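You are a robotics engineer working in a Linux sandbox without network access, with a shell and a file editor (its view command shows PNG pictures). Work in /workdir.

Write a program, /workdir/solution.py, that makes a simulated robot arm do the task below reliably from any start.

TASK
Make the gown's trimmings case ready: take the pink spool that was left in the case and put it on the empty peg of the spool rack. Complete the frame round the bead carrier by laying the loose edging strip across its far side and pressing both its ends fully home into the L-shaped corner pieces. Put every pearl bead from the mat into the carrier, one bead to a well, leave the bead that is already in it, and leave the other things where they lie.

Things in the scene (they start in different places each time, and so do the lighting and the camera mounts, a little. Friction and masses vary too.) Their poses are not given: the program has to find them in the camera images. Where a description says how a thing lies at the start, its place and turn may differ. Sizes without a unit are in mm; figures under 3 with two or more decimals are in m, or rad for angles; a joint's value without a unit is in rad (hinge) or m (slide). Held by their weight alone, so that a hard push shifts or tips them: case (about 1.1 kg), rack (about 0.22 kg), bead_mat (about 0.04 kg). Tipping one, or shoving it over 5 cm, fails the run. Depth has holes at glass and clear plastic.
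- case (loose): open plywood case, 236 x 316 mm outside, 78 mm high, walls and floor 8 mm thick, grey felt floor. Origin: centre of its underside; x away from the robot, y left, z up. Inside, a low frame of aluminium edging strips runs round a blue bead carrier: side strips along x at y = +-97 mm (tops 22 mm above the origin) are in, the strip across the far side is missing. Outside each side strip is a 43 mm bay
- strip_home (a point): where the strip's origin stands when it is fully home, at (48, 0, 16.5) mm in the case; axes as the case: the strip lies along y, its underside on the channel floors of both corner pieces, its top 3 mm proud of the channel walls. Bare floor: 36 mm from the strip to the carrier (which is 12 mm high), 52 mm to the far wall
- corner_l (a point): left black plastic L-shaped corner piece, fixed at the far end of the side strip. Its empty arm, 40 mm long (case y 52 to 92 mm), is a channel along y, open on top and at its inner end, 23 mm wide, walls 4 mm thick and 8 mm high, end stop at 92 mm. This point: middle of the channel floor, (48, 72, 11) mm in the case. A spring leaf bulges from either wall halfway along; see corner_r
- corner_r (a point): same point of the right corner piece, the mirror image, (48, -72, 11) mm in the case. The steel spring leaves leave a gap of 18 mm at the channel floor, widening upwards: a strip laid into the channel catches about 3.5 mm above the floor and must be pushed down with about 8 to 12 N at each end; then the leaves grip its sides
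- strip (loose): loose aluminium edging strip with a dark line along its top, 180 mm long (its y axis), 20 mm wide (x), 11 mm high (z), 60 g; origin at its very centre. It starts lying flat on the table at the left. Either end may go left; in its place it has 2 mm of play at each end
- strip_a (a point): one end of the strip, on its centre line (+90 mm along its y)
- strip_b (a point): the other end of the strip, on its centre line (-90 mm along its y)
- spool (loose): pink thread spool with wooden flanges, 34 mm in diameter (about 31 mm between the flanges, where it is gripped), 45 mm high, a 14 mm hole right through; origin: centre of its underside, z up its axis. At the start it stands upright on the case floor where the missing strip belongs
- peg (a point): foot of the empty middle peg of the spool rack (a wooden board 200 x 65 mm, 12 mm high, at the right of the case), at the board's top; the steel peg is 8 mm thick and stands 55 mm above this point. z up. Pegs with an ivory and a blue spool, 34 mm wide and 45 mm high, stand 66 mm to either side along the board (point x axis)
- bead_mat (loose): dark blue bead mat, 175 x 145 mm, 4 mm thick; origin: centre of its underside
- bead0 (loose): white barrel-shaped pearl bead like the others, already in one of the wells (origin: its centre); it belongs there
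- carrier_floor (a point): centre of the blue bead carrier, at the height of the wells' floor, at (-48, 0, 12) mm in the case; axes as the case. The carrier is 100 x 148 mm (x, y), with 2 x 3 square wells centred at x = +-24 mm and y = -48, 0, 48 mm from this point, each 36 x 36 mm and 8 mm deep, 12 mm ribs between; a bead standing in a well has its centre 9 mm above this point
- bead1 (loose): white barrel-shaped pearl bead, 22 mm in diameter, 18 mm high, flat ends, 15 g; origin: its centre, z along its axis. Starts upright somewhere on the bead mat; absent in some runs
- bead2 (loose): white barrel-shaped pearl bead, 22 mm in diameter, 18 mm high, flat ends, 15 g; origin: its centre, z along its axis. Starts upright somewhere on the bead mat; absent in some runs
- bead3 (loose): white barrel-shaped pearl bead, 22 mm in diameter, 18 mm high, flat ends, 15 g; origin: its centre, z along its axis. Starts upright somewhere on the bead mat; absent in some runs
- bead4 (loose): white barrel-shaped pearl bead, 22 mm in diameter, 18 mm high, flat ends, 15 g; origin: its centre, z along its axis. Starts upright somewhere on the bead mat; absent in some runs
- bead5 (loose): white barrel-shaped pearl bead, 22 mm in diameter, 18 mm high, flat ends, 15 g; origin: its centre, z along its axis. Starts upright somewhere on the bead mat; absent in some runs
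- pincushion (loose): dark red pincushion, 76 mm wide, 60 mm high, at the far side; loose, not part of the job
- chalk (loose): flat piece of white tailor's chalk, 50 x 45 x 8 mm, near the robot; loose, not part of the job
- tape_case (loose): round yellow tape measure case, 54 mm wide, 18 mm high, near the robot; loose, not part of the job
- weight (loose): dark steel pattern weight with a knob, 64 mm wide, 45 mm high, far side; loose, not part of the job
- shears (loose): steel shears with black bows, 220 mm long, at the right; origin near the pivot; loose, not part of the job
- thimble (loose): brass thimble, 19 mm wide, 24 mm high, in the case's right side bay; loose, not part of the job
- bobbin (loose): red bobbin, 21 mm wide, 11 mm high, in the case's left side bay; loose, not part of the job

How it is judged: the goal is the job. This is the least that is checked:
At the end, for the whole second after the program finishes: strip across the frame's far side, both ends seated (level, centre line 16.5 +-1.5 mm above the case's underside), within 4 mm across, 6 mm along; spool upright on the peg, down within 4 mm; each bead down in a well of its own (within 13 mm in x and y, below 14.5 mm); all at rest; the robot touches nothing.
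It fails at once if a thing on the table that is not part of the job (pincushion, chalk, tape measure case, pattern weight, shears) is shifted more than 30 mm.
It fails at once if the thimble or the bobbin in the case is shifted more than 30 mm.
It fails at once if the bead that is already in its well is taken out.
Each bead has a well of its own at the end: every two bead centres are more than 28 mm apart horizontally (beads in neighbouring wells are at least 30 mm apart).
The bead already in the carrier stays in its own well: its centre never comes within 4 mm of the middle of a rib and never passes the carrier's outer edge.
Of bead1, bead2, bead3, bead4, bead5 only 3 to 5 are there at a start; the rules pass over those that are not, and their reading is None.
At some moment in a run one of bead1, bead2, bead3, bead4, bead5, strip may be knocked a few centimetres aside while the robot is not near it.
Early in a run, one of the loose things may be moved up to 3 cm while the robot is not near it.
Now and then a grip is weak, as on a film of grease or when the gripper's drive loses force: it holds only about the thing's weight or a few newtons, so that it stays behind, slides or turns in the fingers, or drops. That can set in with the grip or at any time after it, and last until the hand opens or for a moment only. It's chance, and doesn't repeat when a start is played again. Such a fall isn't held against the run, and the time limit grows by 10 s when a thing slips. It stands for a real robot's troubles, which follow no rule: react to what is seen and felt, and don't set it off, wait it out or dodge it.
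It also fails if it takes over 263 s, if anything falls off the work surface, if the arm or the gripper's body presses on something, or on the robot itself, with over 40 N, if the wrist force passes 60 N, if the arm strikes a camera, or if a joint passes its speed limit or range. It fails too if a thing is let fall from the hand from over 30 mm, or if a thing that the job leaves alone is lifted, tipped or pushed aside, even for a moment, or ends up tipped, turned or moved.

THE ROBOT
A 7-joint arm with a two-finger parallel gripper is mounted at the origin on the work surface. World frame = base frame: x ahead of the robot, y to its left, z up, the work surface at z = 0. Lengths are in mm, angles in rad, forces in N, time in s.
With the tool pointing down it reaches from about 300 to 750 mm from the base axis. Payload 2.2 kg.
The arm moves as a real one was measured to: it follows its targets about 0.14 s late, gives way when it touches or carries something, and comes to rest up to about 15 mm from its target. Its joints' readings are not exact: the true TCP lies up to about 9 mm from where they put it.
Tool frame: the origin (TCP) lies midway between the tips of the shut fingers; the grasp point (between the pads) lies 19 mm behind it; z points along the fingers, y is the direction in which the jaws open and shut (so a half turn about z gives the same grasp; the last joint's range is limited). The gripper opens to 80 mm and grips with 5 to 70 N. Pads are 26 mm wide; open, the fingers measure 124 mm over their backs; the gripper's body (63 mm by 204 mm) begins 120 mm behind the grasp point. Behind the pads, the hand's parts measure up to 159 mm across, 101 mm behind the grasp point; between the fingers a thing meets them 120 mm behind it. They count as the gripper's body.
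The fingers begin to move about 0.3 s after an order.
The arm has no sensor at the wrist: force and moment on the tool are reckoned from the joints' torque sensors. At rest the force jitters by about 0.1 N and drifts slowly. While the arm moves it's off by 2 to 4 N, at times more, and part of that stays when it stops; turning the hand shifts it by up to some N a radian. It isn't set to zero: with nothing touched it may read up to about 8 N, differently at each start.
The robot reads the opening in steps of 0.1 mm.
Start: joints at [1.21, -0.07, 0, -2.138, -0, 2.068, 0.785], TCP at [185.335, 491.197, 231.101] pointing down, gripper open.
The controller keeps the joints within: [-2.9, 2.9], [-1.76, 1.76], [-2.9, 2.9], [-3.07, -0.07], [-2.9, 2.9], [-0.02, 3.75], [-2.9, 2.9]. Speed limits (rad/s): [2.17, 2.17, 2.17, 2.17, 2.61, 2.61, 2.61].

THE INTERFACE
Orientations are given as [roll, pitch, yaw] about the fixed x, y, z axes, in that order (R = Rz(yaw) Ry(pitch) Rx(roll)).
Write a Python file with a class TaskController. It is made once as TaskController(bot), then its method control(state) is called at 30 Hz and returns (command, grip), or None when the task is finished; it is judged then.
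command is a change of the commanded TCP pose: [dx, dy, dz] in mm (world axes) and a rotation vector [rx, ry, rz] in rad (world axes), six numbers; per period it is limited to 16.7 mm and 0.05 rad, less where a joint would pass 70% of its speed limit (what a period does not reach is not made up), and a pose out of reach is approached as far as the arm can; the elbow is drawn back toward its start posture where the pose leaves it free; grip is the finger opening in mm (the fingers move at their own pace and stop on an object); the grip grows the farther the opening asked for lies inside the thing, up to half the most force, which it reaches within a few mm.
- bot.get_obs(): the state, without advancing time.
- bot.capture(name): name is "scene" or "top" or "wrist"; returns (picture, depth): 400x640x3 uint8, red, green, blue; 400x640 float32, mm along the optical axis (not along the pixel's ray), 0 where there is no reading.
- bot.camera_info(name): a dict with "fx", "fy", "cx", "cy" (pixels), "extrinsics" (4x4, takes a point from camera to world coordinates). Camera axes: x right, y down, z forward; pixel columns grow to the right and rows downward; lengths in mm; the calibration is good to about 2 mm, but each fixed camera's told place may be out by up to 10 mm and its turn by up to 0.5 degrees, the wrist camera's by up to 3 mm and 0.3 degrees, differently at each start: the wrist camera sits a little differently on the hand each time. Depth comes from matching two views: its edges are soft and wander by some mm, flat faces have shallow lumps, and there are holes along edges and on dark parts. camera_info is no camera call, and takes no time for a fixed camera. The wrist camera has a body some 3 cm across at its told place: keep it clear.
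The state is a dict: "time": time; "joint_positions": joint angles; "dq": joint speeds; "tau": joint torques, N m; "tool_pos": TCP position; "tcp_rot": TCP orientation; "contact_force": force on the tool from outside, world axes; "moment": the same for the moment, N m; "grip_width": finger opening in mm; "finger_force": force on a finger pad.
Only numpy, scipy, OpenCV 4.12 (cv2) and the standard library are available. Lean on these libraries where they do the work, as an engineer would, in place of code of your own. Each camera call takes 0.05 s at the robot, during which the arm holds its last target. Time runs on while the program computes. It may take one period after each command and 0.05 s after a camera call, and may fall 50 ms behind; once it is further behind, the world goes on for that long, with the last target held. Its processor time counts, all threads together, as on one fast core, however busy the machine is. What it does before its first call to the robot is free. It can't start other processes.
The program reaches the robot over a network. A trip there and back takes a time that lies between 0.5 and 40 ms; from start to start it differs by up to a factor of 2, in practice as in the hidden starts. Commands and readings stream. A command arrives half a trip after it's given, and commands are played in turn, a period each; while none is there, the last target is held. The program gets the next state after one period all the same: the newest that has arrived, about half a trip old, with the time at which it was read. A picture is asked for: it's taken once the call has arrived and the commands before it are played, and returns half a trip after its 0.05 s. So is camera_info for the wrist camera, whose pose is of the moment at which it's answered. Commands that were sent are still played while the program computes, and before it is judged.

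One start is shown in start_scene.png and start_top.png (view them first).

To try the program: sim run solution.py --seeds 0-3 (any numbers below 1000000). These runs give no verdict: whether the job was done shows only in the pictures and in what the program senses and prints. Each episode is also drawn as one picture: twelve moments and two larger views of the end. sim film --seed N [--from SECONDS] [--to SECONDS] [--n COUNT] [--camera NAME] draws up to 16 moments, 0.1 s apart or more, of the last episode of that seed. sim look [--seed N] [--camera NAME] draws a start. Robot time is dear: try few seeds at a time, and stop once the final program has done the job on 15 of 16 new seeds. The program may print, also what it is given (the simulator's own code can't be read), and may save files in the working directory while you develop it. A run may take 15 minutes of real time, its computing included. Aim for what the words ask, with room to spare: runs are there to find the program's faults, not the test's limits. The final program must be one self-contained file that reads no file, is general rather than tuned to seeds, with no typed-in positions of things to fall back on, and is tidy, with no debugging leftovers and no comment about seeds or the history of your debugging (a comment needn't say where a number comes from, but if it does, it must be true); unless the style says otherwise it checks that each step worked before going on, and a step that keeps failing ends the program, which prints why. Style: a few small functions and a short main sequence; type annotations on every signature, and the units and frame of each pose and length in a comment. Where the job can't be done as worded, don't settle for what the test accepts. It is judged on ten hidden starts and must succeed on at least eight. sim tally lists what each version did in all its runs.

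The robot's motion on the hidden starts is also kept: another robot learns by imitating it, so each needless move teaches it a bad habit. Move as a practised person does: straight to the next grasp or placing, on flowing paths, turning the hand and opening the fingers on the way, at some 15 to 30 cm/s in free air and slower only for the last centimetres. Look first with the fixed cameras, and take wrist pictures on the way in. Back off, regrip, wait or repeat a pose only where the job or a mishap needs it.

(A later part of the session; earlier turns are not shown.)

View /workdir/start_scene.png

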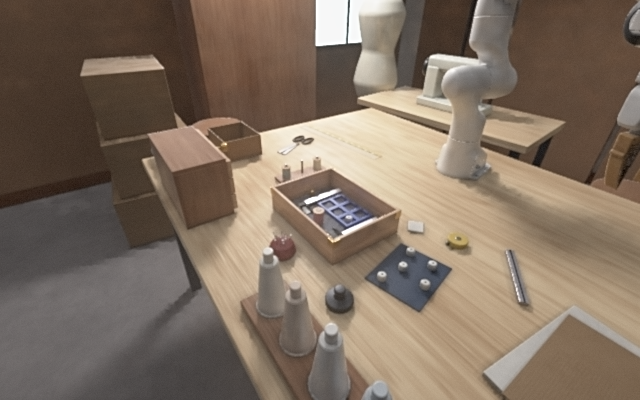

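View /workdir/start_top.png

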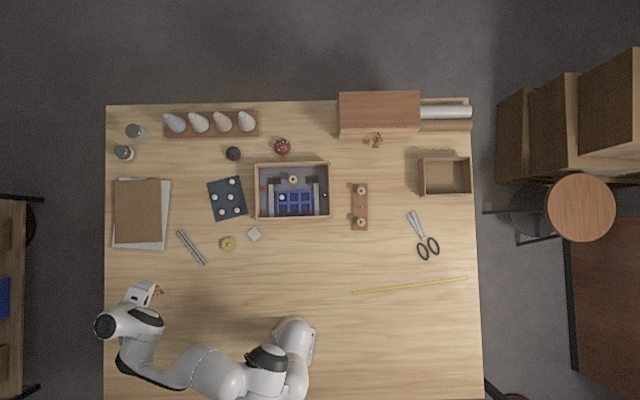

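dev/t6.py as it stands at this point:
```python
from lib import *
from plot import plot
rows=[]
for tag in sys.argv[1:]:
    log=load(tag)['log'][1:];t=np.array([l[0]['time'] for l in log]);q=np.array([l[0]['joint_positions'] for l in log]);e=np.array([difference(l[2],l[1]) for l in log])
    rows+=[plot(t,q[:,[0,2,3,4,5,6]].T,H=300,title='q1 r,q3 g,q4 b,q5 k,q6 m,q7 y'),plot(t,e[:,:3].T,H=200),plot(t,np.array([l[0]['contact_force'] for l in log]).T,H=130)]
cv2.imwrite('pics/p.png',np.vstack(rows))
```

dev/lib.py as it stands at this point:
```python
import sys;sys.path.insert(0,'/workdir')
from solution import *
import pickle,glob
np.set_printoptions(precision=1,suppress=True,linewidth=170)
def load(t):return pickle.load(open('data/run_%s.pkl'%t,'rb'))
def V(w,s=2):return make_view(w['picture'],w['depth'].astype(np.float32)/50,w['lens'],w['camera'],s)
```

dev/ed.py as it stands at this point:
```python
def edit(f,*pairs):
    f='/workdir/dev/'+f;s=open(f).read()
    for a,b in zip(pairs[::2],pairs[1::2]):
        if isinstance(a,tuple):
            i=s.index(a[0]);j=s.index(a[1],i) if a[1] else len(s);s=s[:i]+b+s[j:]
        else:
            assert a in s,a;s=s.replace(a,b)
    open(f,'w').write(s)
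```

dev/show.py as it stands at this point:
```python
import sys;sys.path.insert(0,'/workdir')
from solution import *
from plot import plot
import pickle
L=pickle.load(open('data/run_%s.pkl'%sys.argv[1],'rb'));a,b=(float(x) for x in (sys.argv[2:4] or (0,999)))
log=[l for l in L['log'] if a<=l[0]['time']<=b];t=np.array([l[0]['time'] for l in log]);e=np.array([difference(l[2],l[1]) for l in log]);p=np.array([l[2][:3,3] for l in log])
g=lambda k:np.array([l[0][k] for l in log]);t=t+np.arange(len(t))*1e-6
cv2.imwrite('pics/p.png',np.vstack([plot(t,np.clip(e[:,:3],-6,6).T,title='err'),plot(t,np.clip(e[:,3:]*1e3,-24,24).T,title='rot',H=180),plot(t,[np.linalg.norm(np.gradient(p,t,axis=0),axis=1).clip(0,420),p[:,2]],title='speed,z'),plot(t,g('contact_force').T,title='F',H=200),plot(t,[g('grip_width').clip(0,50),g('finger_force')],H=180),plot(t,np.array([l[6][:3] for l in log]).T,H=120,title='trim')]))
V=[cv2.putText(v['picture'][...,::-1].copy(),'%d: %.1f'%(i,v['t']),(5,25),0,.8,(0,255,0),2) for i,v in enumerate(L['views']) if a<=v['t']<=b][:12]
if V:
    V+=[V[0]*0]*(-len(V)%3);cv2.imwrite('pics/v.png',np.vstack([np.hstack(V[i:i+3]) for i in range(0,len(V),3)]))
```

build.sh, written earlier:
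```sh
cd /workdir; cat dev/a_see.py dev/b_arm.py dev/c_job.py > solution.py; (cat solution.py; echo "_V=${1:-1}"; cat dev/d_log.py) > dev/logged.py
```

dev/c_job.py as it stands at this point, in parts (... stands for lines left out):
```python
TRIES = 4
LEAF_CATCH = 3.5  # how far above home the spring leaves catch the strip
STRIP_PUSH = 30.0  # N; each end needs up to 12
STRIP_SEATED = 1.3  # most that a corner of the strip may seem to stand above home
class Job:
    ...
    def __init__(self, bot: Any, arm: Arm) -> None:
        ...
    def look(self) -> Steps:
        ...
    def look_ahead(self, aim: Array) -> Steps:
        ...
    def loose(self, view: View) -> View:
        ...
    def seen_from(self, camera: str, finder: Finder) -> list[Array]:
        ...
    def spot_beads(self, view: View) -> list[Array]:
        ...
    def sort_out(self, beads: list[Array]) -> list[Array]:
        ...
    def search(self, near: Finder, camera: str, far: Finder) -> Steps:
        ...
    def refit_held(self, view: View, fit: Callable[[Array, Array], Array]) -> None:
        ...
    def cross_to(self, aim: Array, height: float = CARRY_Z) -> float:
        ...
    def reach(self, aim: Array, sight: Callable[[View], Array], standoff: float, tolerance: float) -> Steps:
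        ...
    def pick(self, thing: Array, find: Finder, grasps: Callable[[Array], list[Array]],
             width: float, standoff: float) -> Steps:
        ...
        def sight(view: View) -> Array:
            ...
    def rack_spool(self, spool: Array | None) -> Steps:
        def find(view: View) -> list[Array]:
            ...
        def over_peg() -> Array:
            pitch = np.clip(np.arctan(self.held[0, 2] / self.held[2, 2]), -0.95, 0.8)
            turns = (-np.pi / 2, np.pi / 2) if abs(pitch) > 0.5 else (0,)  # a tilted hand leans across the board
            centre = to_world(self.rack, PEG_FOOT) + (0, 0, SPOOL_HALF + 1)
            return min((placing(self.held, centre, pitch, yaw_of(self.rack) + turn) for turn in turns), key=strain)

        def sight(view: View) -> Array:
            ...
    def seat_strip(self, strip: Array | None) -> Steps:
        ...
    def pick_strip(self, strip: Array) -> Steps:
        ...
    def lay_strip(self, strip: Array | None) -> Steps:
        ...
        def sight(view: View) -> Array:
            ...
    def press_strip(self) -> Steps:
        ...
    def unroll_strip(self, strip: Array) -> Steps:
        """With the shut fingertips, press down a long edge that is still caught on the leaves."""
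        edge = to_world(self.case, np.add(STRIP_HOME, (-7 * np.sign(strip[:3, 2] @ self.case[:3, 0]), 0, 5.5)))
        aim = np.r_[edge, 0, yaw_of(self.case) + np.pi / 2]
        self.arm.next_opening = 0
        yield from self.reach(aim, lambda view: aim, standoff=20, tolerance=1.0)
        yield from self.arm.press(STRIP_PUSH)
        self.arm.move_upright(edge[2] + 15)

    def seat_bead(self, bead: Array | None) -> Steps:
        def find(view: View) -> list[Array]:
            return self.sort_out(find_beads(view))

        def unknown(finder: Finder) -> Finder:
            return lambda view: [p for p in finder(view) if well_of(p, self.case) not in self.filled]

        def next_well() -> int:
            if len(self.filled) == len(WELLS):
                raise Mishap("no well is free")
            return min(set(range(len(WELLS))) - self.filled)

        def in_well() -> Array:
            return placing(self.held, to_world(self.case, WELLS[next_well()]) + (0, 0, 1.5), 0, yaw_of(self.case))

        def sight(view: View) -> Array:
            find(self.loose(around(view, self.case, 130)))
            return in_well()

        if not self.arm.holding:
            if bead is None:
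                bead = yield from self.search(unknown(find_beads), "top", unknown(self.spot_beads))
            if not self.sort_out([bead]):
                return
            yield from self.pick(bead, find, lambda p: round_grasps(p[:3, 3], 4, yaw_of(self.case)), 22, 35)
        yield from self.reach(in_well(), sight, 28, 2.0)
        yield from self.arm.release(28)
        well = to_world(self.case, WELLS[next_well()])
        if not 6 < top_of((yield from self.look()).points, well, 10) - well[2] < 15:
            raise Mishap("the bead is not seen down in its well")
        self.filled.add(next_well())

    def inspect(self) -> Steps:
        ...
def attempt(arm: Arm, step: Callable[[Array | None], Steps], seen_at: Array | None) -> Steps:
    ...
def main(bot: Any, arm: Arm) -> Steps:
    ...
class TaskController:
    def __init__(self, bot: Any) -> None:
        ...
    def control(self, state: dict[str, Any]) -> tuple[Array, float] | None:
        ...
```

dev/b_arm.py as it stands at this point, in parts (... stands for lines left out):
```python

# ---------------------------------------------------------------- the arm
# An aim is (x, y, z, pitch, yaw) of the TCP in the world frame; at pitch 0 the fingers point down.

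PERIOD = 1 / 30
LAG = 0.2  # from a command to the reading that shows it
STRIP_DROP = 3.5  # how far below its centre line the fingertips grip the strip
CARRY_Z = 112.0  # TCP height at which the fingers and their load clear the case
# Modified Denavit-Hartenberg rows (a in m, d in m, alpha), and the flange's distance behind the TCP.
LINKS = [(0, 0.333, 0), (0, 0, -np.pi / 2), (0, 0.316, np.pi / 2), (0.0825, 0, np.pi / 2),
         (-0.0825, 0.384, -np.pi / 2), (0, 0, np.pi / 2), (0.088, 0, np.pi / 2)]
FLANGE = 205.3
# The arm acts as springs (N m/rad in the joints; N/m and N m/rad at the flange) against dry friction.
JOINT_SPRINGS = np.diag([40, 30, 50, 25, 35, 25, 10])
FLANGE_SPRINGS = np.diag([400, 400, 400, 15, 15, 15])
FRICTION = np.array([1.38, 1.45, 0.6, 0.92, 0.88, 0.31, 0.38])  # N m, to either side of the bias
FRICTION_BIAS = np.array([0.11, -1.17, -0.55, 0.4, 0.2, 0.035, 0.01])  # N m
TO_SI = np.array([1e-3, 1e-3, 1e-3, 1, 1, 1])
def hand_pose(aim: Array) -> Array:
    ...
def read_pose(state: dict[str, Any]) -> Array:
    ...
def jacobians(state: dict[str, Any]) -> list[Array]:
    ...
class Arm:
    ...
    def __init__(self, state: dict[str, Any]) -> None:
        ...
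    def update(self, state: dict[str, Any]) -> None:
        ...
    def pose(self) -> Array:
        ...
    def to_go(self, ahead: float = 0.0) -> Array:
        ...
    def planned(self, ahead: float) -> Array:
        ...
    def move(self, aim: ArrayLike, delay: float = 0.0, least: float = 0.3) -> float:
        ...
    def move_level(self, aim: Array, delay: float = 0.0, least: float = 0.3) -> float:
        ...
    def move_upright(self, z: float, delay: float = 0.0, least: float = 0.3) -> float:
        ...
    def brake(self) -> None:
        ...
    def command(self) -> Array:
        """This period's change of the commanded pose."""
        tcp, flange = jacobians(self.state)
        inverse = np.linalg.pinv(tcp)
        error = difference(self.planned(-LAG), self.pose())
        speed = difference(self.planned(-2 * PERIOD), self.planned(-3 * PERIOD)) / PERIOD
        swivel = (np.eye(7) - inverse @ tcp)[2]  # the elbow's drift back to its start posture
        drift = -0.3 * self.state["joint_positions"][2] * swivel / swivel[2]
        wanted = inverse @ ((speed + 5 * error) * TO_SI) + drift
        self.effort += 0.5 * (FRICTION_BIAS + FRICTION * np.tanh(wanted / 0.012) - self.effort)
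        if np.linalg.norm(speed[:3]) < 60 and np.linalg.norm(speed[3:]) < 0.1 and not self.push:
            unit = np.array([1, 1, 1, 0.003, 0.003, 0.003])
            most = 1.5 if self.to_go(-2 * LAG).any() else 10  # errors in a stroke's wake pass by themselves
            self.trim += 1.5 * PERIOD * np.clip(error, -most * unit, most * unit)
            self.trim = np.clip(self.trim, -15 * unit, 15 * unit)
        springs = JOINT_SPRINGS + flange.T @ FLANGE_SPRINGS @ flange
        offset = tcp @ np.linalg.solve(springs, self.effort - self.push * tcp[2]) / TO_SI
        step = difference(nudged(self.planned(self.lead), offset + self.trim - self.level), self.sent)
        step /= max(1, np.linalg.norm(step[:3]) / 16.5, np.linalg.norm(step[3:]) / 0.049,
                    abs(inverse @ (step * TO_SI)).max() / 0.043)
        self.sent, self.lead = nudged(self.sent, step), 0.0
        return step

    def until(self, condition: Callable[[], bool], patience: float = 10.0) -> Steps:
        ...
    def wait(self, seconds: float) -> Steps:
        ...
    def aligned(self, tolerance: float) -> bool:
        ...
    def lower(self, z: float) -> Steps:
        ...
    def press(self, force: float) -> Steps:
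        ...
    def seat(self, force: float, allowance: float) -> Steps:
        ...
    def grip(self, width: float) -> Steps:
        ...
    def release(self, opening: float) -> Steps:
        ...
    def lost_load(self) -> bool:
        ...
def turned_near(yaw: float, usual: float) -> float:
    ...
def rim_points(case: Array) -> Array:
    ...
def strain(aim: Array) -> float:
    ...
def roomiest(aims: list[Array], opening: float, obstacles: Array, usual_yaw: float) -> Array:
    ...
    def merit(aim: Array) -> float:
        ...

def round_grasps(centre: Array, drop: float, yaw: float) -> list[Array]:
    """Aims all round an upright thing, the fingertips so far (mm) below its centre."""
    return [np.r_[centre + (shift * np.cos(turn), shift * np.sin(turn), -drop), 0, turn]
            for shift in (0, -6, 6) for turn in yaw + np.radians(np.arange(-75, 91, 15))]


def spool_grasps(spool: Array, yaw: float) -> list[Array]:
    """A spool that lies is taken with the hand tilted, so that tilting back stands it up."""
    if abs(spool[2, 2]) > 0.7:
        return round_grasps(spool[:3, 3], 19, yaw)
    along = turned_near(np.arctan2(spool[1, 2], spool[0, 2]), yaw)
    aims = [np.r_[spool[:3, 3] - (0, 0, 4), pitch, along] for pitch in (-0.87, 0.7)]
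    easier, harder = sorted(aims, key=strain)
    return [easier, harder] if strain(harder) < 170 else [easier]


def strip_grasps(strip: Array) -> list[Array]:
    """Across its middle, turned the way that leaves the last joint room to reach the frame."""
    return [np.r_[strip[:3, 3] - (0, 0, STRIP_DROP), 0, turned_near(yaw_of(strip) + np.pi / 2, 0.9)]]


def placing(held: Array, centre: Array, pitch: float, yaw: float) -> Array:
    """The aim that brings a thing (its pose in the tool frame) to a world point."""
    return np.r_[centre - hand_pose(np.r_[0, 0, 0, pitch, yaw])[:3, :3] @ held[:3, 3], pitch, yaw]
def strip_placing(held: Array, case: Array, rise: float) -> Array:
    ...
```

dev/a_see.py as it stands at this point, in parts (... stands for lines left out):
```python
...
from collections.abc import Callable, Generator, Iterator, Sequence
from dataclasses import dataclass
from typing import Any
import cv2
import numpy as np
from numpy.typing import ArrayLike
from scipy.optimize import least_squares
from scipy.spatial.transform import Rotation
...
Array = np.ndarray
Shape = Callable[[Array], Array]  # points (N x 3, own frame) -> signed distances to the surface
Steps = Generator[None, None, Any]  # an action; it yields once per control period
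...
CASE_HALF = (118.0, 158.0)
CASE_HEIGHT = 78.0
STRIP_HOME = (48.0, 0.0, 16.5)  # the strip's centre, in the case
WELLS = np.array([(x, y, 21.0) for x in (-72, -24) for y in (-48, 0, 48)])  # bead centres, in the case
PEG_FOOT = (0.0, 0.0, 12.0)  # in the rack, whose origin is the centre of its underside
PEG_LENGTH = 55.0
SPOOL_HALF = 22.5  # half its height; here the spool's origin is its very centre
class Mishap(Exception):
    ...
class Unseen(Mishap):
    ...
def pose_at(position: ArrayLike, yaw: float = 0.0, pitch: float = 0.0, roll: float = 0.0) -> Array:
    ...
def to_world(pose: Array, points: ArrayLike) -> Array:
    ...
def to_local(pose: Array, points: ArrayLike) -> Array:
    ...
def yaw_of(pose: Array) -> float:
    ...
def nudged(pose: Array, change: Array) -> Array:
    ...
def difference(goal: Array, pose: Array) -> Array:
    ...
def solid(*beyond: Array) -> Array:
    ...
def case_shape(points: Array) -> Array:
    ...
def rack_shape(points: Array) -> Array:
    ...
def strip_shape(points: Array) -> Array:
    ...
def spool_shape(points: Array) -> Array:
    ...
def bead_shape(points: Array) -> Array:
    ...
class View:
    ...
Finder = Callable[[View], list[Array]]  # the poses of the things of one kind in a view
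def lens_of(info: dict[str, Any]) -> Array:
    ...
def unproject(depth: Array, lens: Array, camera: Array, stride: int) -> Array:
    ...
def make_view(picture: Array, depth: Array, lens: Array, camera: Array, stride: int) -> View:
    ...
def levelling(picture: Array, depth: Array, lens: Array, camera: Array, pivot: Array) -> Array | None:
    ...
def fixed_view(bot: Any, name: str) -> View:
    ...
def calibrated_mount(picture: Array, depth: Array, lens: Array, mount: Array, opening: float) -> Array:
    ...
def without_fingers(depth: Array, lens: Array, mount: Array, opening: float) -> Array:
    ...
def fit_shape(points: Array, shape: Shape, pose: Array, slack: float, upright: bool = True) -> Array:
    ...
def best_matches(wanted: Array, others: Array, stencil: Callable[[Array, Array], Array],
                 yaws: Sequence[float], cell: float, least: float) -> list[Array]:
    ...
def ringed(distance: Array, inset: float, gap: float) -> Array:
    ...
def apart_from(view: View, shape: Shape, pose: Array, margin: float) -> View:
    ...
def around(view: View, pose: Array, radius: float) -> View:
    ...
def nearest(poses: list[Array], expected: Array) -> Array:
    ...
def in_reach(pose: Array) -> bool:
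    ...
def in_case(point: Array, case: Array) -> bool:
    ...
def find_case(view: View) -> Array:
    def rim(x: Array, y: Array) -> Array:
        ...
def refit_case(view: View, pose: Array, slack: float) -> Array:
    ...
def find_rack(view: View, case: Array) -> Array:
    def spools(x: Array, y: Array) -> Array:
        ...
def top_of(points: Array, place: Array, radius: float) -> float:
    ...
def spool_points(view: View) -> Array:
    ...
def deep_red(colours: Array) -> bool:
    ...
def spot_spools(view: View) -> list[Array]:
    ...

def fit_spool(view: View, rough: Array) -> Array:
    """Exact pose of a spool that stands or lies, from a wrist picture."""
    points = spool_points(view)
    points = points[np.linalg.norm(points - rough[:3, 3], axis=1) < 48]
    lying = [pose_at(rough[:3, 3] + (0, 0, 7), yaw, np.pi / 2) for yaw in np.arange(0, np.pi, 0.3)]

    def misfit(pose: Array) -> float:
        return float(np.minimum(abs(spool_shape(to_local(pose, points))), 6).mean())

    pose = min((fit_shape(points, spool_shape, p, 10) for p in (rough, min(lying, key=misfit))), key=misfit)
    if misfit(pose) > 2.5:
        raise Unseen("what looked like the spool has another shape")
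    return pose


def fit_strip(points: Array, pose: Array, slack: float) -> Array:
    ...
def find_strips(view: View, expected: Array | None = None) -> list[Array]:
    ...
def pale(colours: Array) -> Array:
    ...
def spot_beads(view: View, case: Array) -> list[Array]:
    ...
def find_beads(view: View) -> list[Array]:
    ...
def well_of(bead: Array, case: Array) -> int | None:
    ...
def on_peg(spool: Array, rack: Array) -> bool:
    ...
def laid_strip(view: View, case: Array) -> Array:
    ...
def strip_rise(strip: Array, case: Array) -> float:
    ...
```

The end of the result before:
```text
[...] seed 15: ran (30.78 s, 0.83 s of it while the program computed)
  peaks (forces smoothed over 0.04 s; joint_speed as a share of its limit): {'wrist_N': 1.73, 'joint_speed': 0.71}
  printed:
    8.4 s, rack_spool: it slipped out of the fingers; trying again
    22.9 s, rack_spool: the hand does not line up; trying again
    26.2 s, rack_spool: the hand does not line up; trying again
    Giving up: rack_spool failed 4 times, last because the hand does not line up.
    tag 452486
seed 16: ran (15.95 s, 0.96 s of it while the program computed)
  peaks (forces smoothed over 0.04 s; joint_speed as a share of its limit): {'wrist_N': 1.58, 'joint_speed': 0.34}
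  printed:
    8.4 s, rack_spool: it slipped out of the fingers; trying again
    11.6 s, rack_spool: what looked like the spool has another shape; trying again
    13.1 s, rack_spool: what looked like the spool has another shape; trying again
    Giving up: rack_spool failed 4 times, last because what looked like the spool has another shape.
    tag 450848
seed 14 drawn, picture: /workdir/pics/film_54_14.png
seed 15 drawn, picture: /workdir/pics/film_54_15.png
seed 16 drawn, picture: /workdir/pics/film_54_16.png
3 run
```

```bash
cd /workdir; python3 dev/t6.py 452486; python3 - <<'E'
import sys;sys.path.insert(0,'dev')
from lib import *
ims=[]
for t,I in(('452486',(2,3,4)),('452486',(5,6,7)),('450848',(2,3,4)),('450848',(5,6,7))):
    L=load(t)['views'];ims.append(np.hstack([L[i]['picture'][...,::-1] for i in I]))
    for i in I:print(t,i,L[i]['t'],L[i]['aim']*[1,1,1,100,100])
cv2.imwrite('pics/v.png',np.vstack(ims))
E
sim film --seed 14 --from 64 --to 90 --n 16 --camera wrist
```

View /workdir/pics/v.png

View /workdir/pics/p.png

```text
452486 2 9.225 [ 553.9 -330.5  112.     0.    -2.9]
452486 3 10.675 [ 614.  -158.5  112.     0.   138.6]
452486 4 11.7417 [ 611.  -160.4   86.    70.   111.6]
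452486 5 17.825 [ 548.6 -347.   112.   -86.9 -159.1]
452486 6 19.8417 [ 549.8 -350.3  101.6  -41.5   -3.7]
452486 7 22.8917 [ 549.7 -350.9  112.   -41.1   -1.8]
450848 2 9.3083 [ 491.  -463.3  112.     0.     3. ]
450848 3 10.8417 [ 541.9 -296.4  112.     0.   150.5]
450848 4 11.575 [ 541.9 -296.4  112.     0.   150.5]
450848 5 12.4583 [ 541.9 -296.4  112.     0.   150.5]
450848 6 12.5667 [ 544.4 -296.8  112.     0.   150.5]
450848 7 13.05 [ 544.4 -296.8  112.     0.   150.5]
picture: /workdir/pics/part_1_14.png
```

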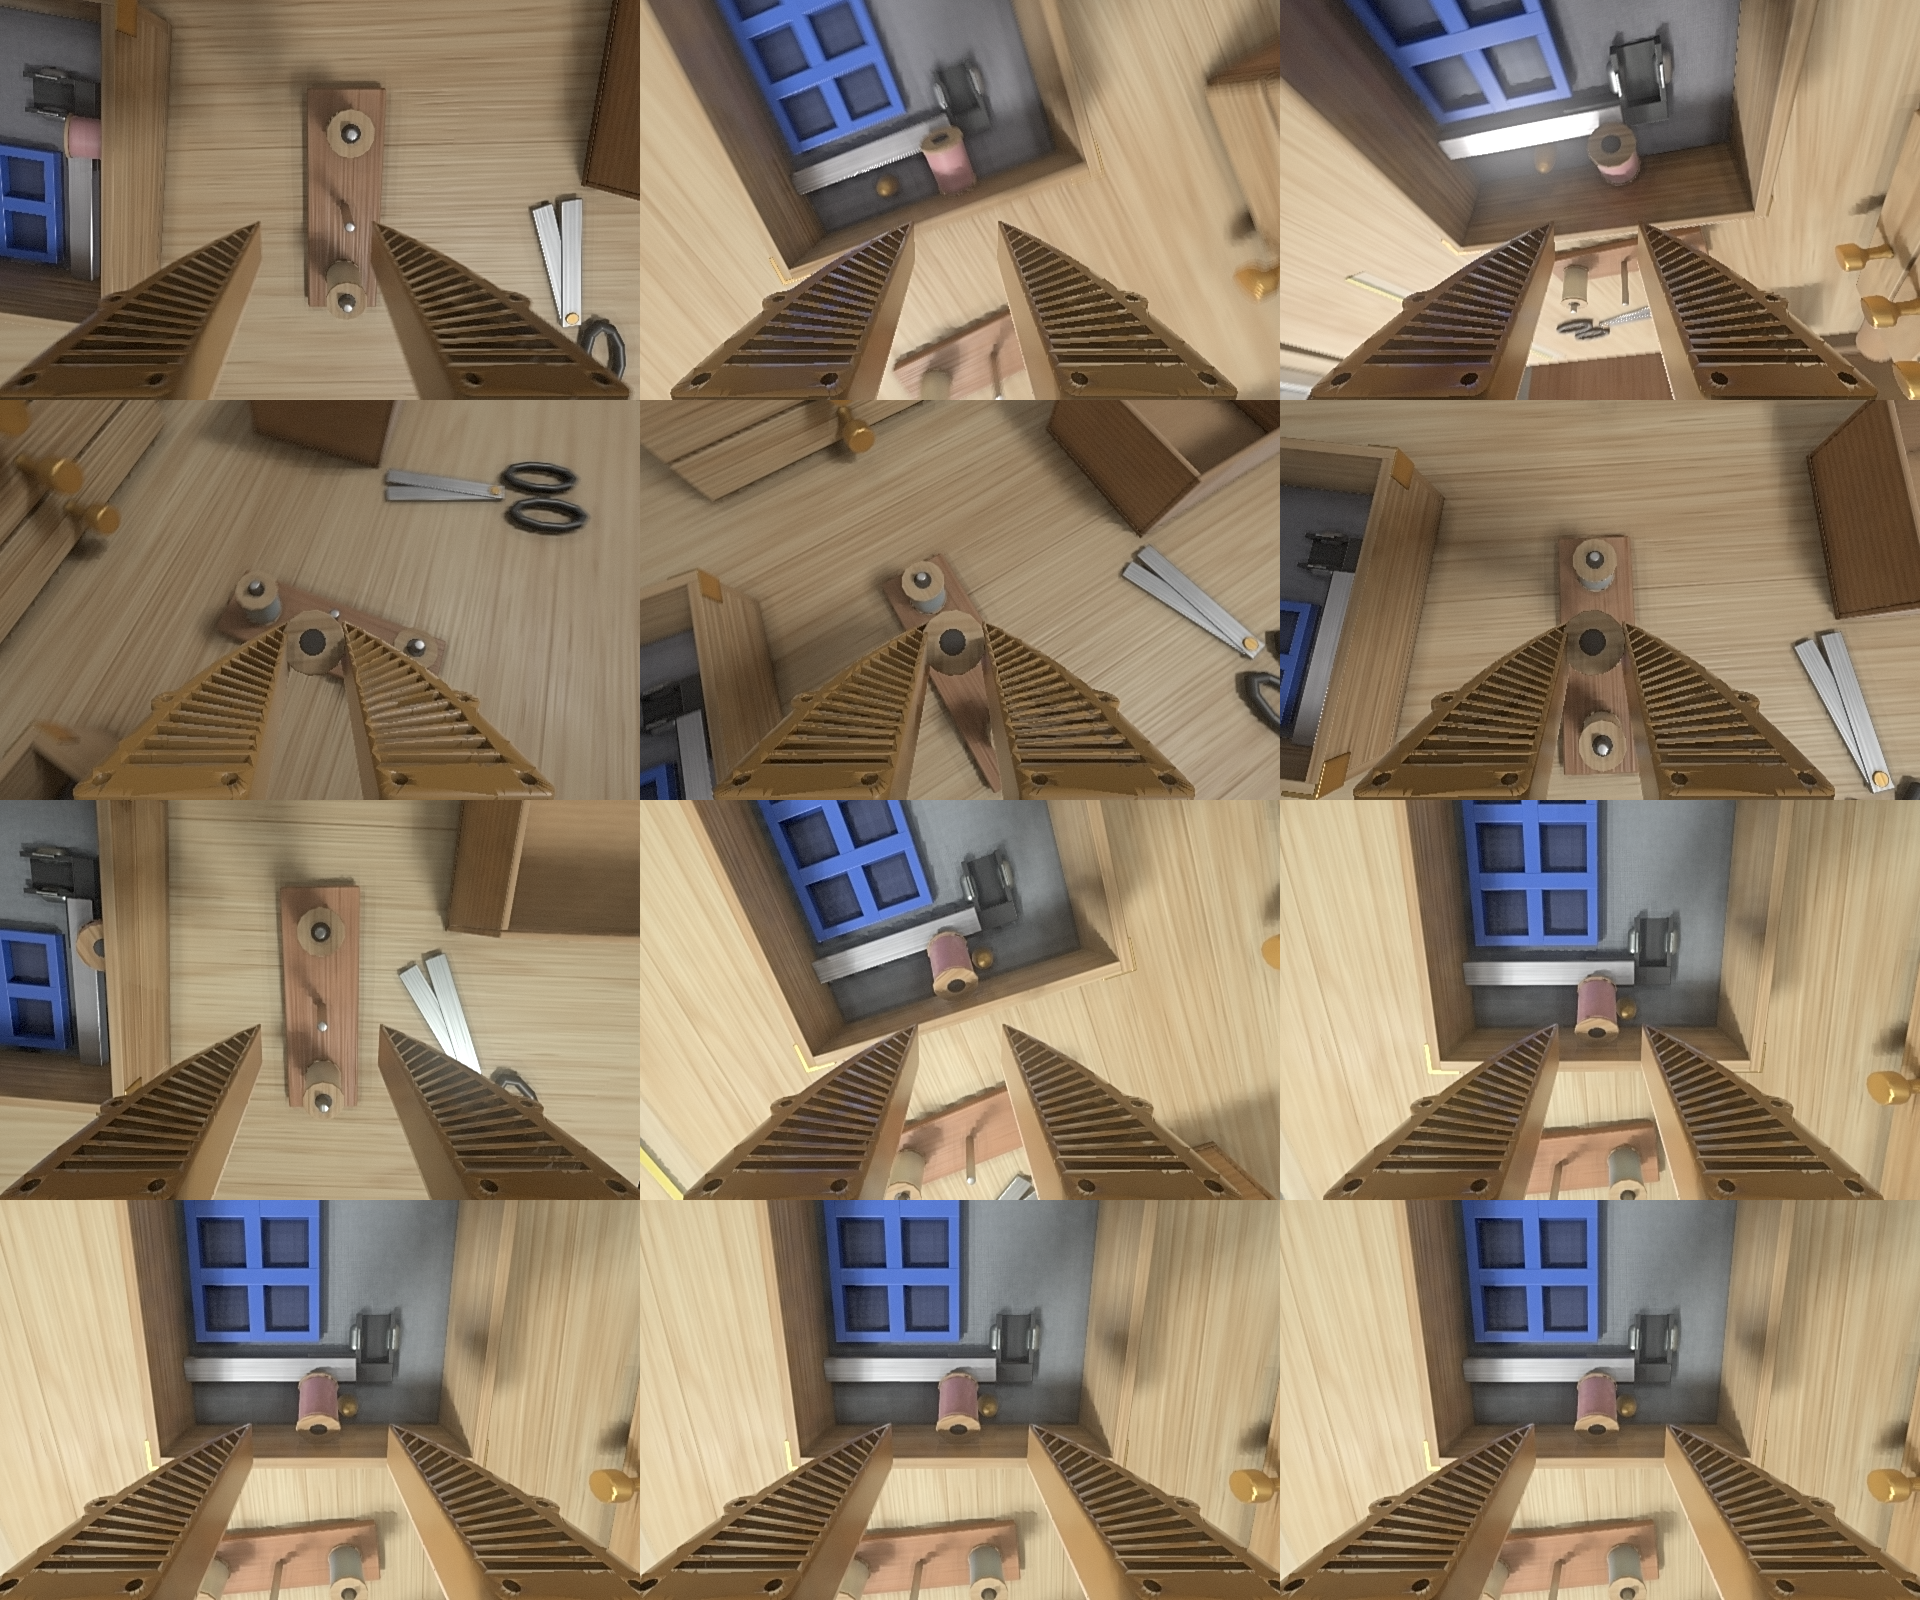

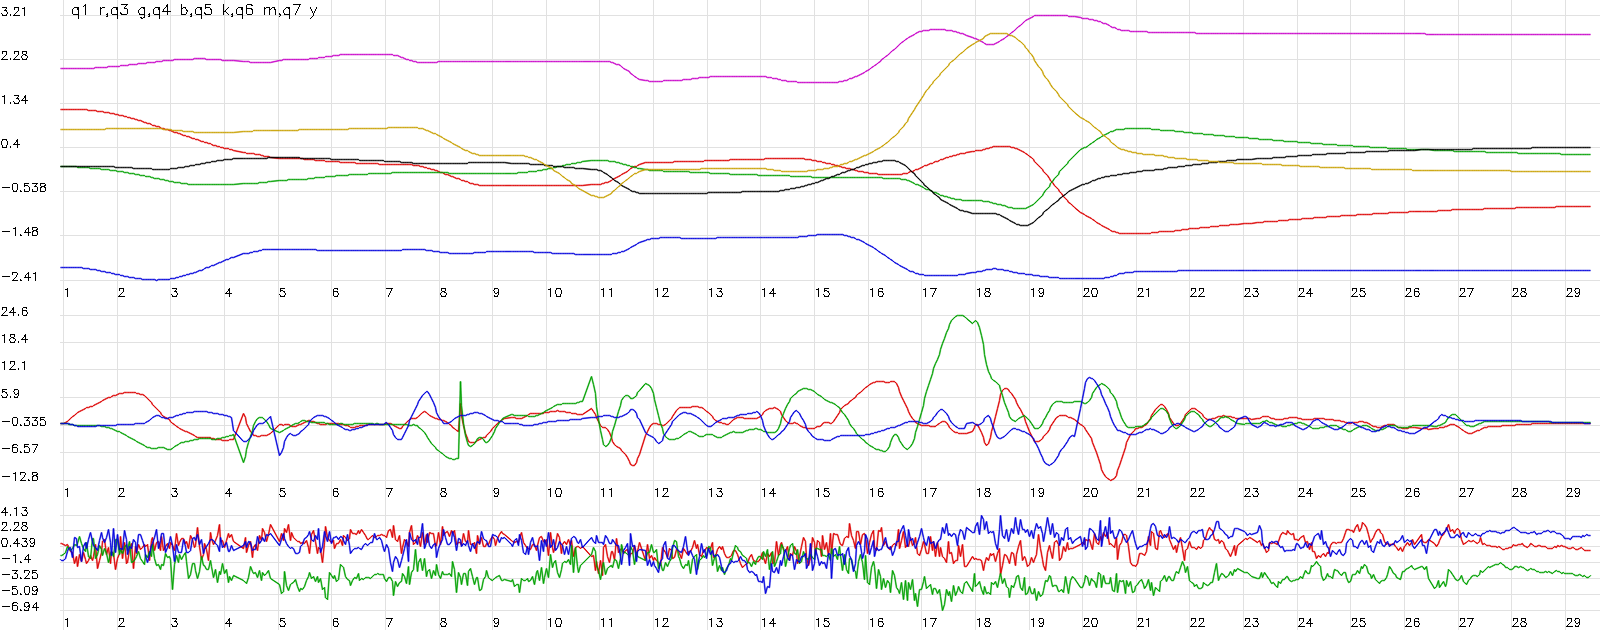

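View /workdir/pics/part_1_14.png

```bash
cd /workdir; python3 - <<'E'
import sys;sys.path.insert(0,'dev')
from lib import *
l=load(452486)['log'][-5];print(difference(l[2],l[1])*[1,1,1,1e3,1e3,1e3],l[6]*[1,1,1,1e3,1e3,1e3])
L=load(473440)
for i,w in enumerate(L['views']):
    if w['t']>33 and in_case(w['aim'][:3],w['case']):
        try:print(i,w['t'],to_local(w['case'],w['aim'][:3]),round(strip_rise(laid_strip(V(w),w['case']),w['case']),1))
        except Mishap as e:print(i,e)
for l in L['log'][::12]:
    if l[0]['time']>93:print('%.1f'%l[0]['time'],to_local(w['case'],l[2][:3,3]),round(l[0]['grip_width']),round(l[0]['contact_force'][2]),end='; ')
E
sim film --seed 14 --from 93 --to 104 --n 12 --camera wrist
```

View /workdir/pics/part_2_14.png

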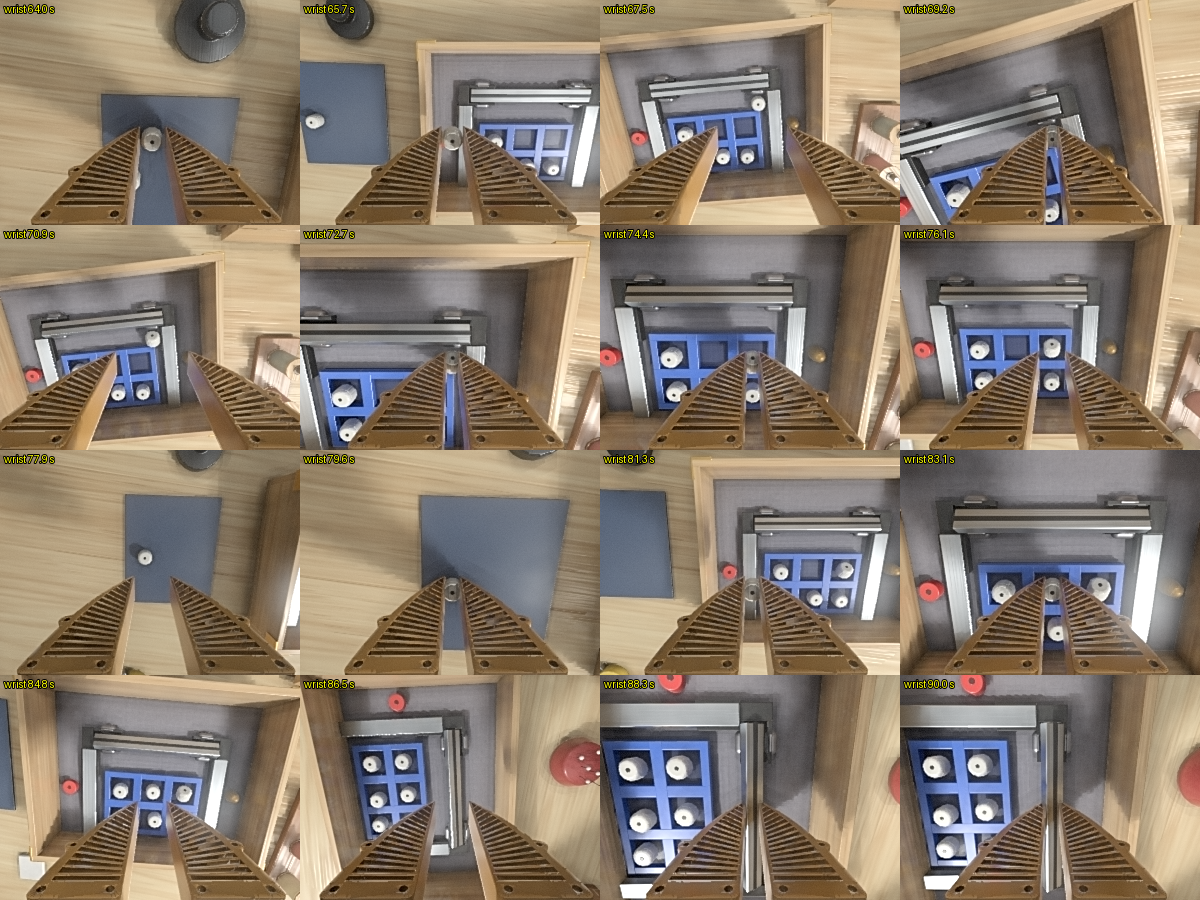

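```text
[  0.1   0.2   0.1   0.1  -0.2 -50.5] [ 1.2  0.1  4.3 14.9 24.  46.5]
16 33.6833 [48.  -1.9 11.6] -0.1
19 39.85 [-65.7   2.  112. ] -0.3
22 44.1917 [-71.4 -48.  112. ] -0.3
23 44.8667 [-71.4 -48.   46.3] -0.3
24 46.175 [-71.4 -48.   18.3] -0.2
27 51.4417 [-71.8  -0.  112. ] -0.3
28 51.8583 [-71.8  -0.   46. ] -0.3
29 53.6 [-71.8  -0.  112. ] -0.1
32 58.5667 [-71.6  48.  112. ] -0.2
33 59.2083 [-71.6  48.   46.2] -0.1
34 60.4917 [-71.6  48.   18.2] -0.0
37 66.025 [-24.2 -48.  112. ] 0.3
38 66.9667 [-23.5 -45.4 112. ] 0.4
39 67.1167 [ 13.  -71.9 112. ] 0.3
40 67.7917 [ 13.3 -72.5  48.1] 0.2
41 70.4 [ 13.  -71.8 112. ] 10.0
42 70.55 [ 14.9 -72.4 112. ] 8.5
43 71.0917 [ 14.4 -71.6  53.5] 8.6
93.3 [49.  -0.7 56.5] 40 -2; 93.7 [ 49.5  -0.8 115.8] 42 0; 94.4 [ 47.7  -0.5 109.5] 80 1; 94.9 [40.4 -0.2 61.9] 65 0; 95.3 [40.6  0.4 29.6] 25 0; 95.7 [43.2 -0.  24.1] 1 7; 96.1 [39.9  0.3 18.1] 1 16; 96.5 [35.9  0.  18.9] 1 0; 96.9 [42.3 -1.1 38. ] 20 0; 97.3 [42.2 -0.9 38.3] 40 -2; 97.7 [43.7 -1.3 93.3] 40 -1; 98.1 [ 41.5  -0.6 113.5] 60 0; 98.9 [ 45.9   0.9 113.1] 78 -1; 99.3 [88.1 -1.  90.9] 39 -1; 99.9 [89.9 -1.6 70.1] 36 11; 100.3 [ 89.1  -1.7 102.1] 73 0; 100.7 [ 90.   -1.4 112.3] 80 -2; 101.4 [ 90.7  -1.5 100.4] 80 3; 102.0 [100.9  -2.8  43.3] 37 4; 102.4 [101.2  -3.2  20.2] 36 4; 102.8 [101.4  -3.2  20. ] 19 6; 103.2 [100.6  -3.3  19.5] 7 9; 103.6 [92.7 -3.7 11.1] 33 5; picture: /workdir/pics/part_2_14.png
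```

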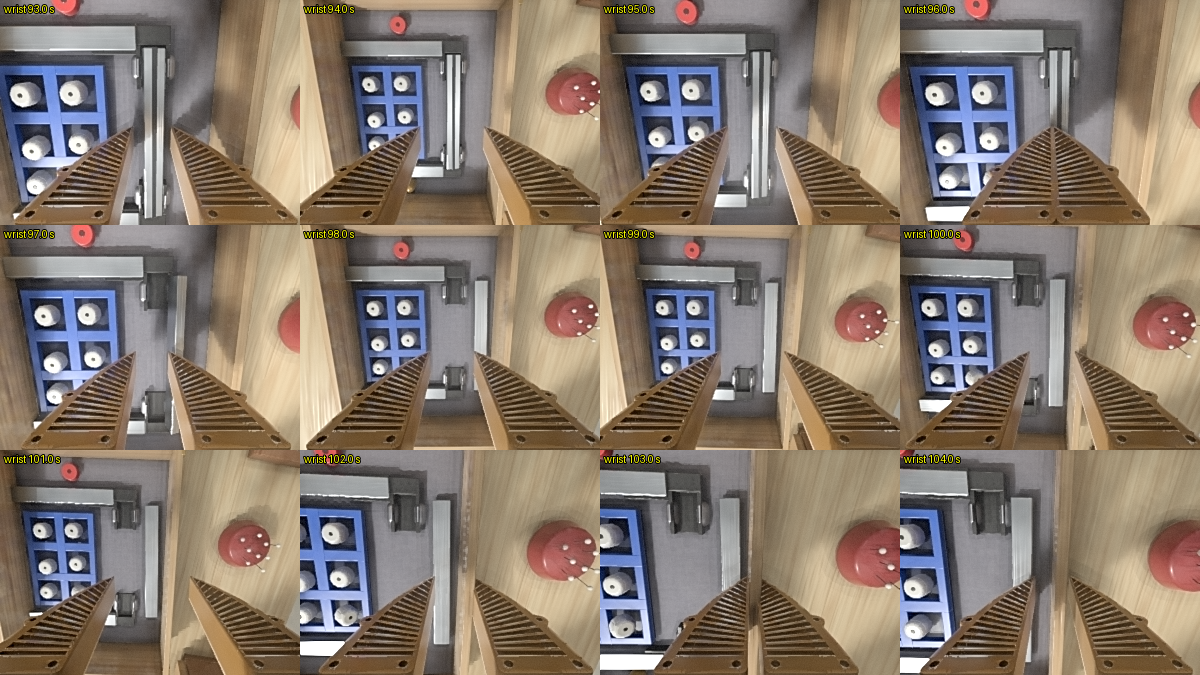

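```bash
cd /workdir/dev; python3 - <<'E'
from ed import edit
edit('c_job.py',
('        edge = to_world(self.case','\n    def seat_bead'),'''        across = 1 - 5.5 * np.sign(strip[:3, 2] @ self.case[:3, 0])  # under load the hand creeps inward
        aim = np.r_[to_world(self.case, np.add(STRIP_HOME, (across, 0, 5.5))), 0, yaw_of(self.case) + np.pi / 2]
        self.arm.opening = 0
        yield from self.arm.until(lambda: self.arm.state["grip_width"] < 50)
        yield from self.reach(aim, lambda view: aim, standoff=20, tolerance=1.0)
        yield from self.arm.press(STRIP_PUSH)
        yield from self.arm.wait(self.arm.move_upright(aim[2] + 20))
''')
edit('b_arm.py',
'abs(inverse @ (step * TO_SI)).max() / 0.043)','abs(inverse @ (step * TO_SI) / JOINT_SPEEDS).max() / PERIOD)',
'TO_SI =','JOINT_SPEEDS = np.array([1.0, 1.0, 1.0, 1.0, 1.2, 1.2, 1.5])  # rad/s; the robot drops commands near its limits\nTO_SI =',
'-15 * unit, 15 * unit)','-TRIM_LIMIT, TRIM_LIMIT)',
'TO_SI =','TRIM_LIMIT = np.array([15, 15, 15, 0.1, 0.1, 0.2])  # mm and rad\nTO_SI =',
('def spool_grasps','\n\ndef strip_grasps'),'''def spool_grasps(spool: Array, yaw: float) -> list[Array]:
    """A spool that lies or leans is taken with the hand tilted, so that tilting back stands it up."""
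    axis = spool[:3, 2]
    if abs(axis[2]) > 0.98:
        return round_grasps(spool[:3, 3], 19, yaw)
    along = turned_near(np.arctan2(axis[1], axis[0]), yaw + 0.3)
    lean = np.arctan2(axis[0] * np.cos(along) + axis[1] * np.sin(along), axis[2])
    aims = sorted((np.r_[spool[:3, 3] - (0, 0, 4), pitch, along] for pitch in np.linspace(-0.87, 0.7, 10)
                   if PITCH_RANGE[0] < turned_near(pitch - lean, 0) < PITCH_RANGE[1]), key=strain)
    return [aim for aim in aims if strain(aim) < 170] or aims[:1]
''',
'CARRY_Z = 112.0','PITCH_RANGE = (-0.95, 0.8)  # the hand\'s tilt at the rack; any more and it would meet the case\nCARRY_Z = 112.0')
edit('c_job.py','-0.95, 0.8)','*PITCH_RANGE)')
edit('a_see.py',
('    lying = [','\n    def misfit'),'''    fallen = [pose_at(rough[:3, 3] + (0, 0, rise), yaw, lean)
              for lean, rise in ((np.pi / 4, 0), (np.pi / 2, 7)) for yaw in np.arange(0, 2 * np.pi, 0.3)]
''',
'''    pose = min((fit_shape(points, spool_shape, p, 10) for p in (rough, min(lying, key=misfit))), key=misfit)
''','''    starts = [rough] + sorted(fallen, key=misfit)[:2]
    pose = min((fit_shape(points, spool_shape, start, 10, upright=False) for start in starts), key=misfit)
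''','stands or lies','stands, leans or lies')
E
cd ..; sh dev/build.sh 0; python3 - <<'E'
import sys,time;sys.path.insert(0,'dev')
from lib import *
for f in sorted(glob.glob('data/run_*')):
    t=f[9:-4]
    if t in('463249',):continue
    L=load(t);out=[]
    for i in {'450848':(0,1,3,4,5),'452486':(0,1,3,4)}.get(t,(0,1)):
        w=L['views'][i];v=V(w);c=refit_case(v,w['case'],50);v=apart_from(apart_from(v,case_shape,c,5),rack_shape,w['rack'],8);v=around(v,pose_at(w['aim'][:3]),160)
        try:
            t0=time.time();p=fit_spool(v,nearest(spot_spools(v),pose_at(w['aim'][:3])));out.append('%s tilt %.0f %.0fms'%(p[:3,3],np.degrees(np.arccos(p[2,2])),1e3*(time.time()-t0)))
        except Mishap as e:out.append(str(e))
    print(t,out)
E
python3 dev/show.py 473440 8 48
```

View /workdir/pics/p.png

```text
436586 ['[ 533.7 -128.2   30.4] tilt 1 28ms', '[ 532.8 -127.1   30.5] tilt 0 29ms']
440796 ['[535.3 -66.7  30.4] tilt 0 35ms', '[533.4 -65.3  30.3] tilt 0 23ms']
442672 ['it is no longer where it was seen', '[ 659.9 -101.9   30.5] tilt 0 24ms']
447653 ['[529.9 -37.4  30.5] tilt 0 25ms', '[529.5 -37.7  30.5] tilt 0 26ms']
450848 ['[ 603.4 -161.1   30.5] tilt 0 28ms', '[ 603.1 -161.6   30.5] tilt 0 21ms', '[ 540.9 -295.7   36.9] tilt 34 25ms', '[ 541.6 -295.6   36.7] tilt 34 27ms', '[ 541.5 -295.6   36.8] tilt 34 24ms']
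452486 ['[658.3 -60.6  30.4] tilt 0 20ms', '[657.1 -58.8  30.3] tilt 1 25ms', '[ 613.5 -162.3   30.4] tilt 64 23ms', '[ 614.5 -162.7   30.4] tilt 116 29ms']
452826 ['[ 652.2 -159.    30.6] tilt 1 28ms', '[ 651.6 -158.    30.6] tilt 0 22ms']
455731 ['[ 504.5 -237.4   30.6] tilt 1 29ms', '[ 503.6 -237.3   30.5] tilt 1 19ms']
455771 ['[ 687.4 -127.1   30.7] tilt 0 27ms', '[ 686.7 -126.9   30.8] tilt 0 23ms']
460353 ['[ 595.2 -180.4   30.4] tilt 1 23ms', '[ 594.8 -179.9   30.4] tilt 0 22ms']
468296 ['it is no longer where it was seen', '[ 584.  -161.7   30.7] tilt 1 21ms']
473440 ['[714.1 -55.1  30.5] tilt 0 27ms', '[713.3 -54.4  30.4] tilt 0 19ms']
474737 ['[ 575.2 -169.7   30.6] tilt 0 38ms', '[ 575.7 -170.2   30.6] tilt 0 41ms']
477102 ['[ 691.8 -148.6   30.5] tilt 0 39ms', '[ 691.3 -148.7   30.5] tilt 0 20ms']
478224 ['[ 613.5 -209.6   30.5] tilt 1 23ms', '[ 613.1 -209.3   30.5] tilt 0 22ms']
479982 ['[ 579.7 -214.8   30.6] tilt 0 27ms', '[ 578.7 -213.6   30.6] tilt 0 30ms']
```

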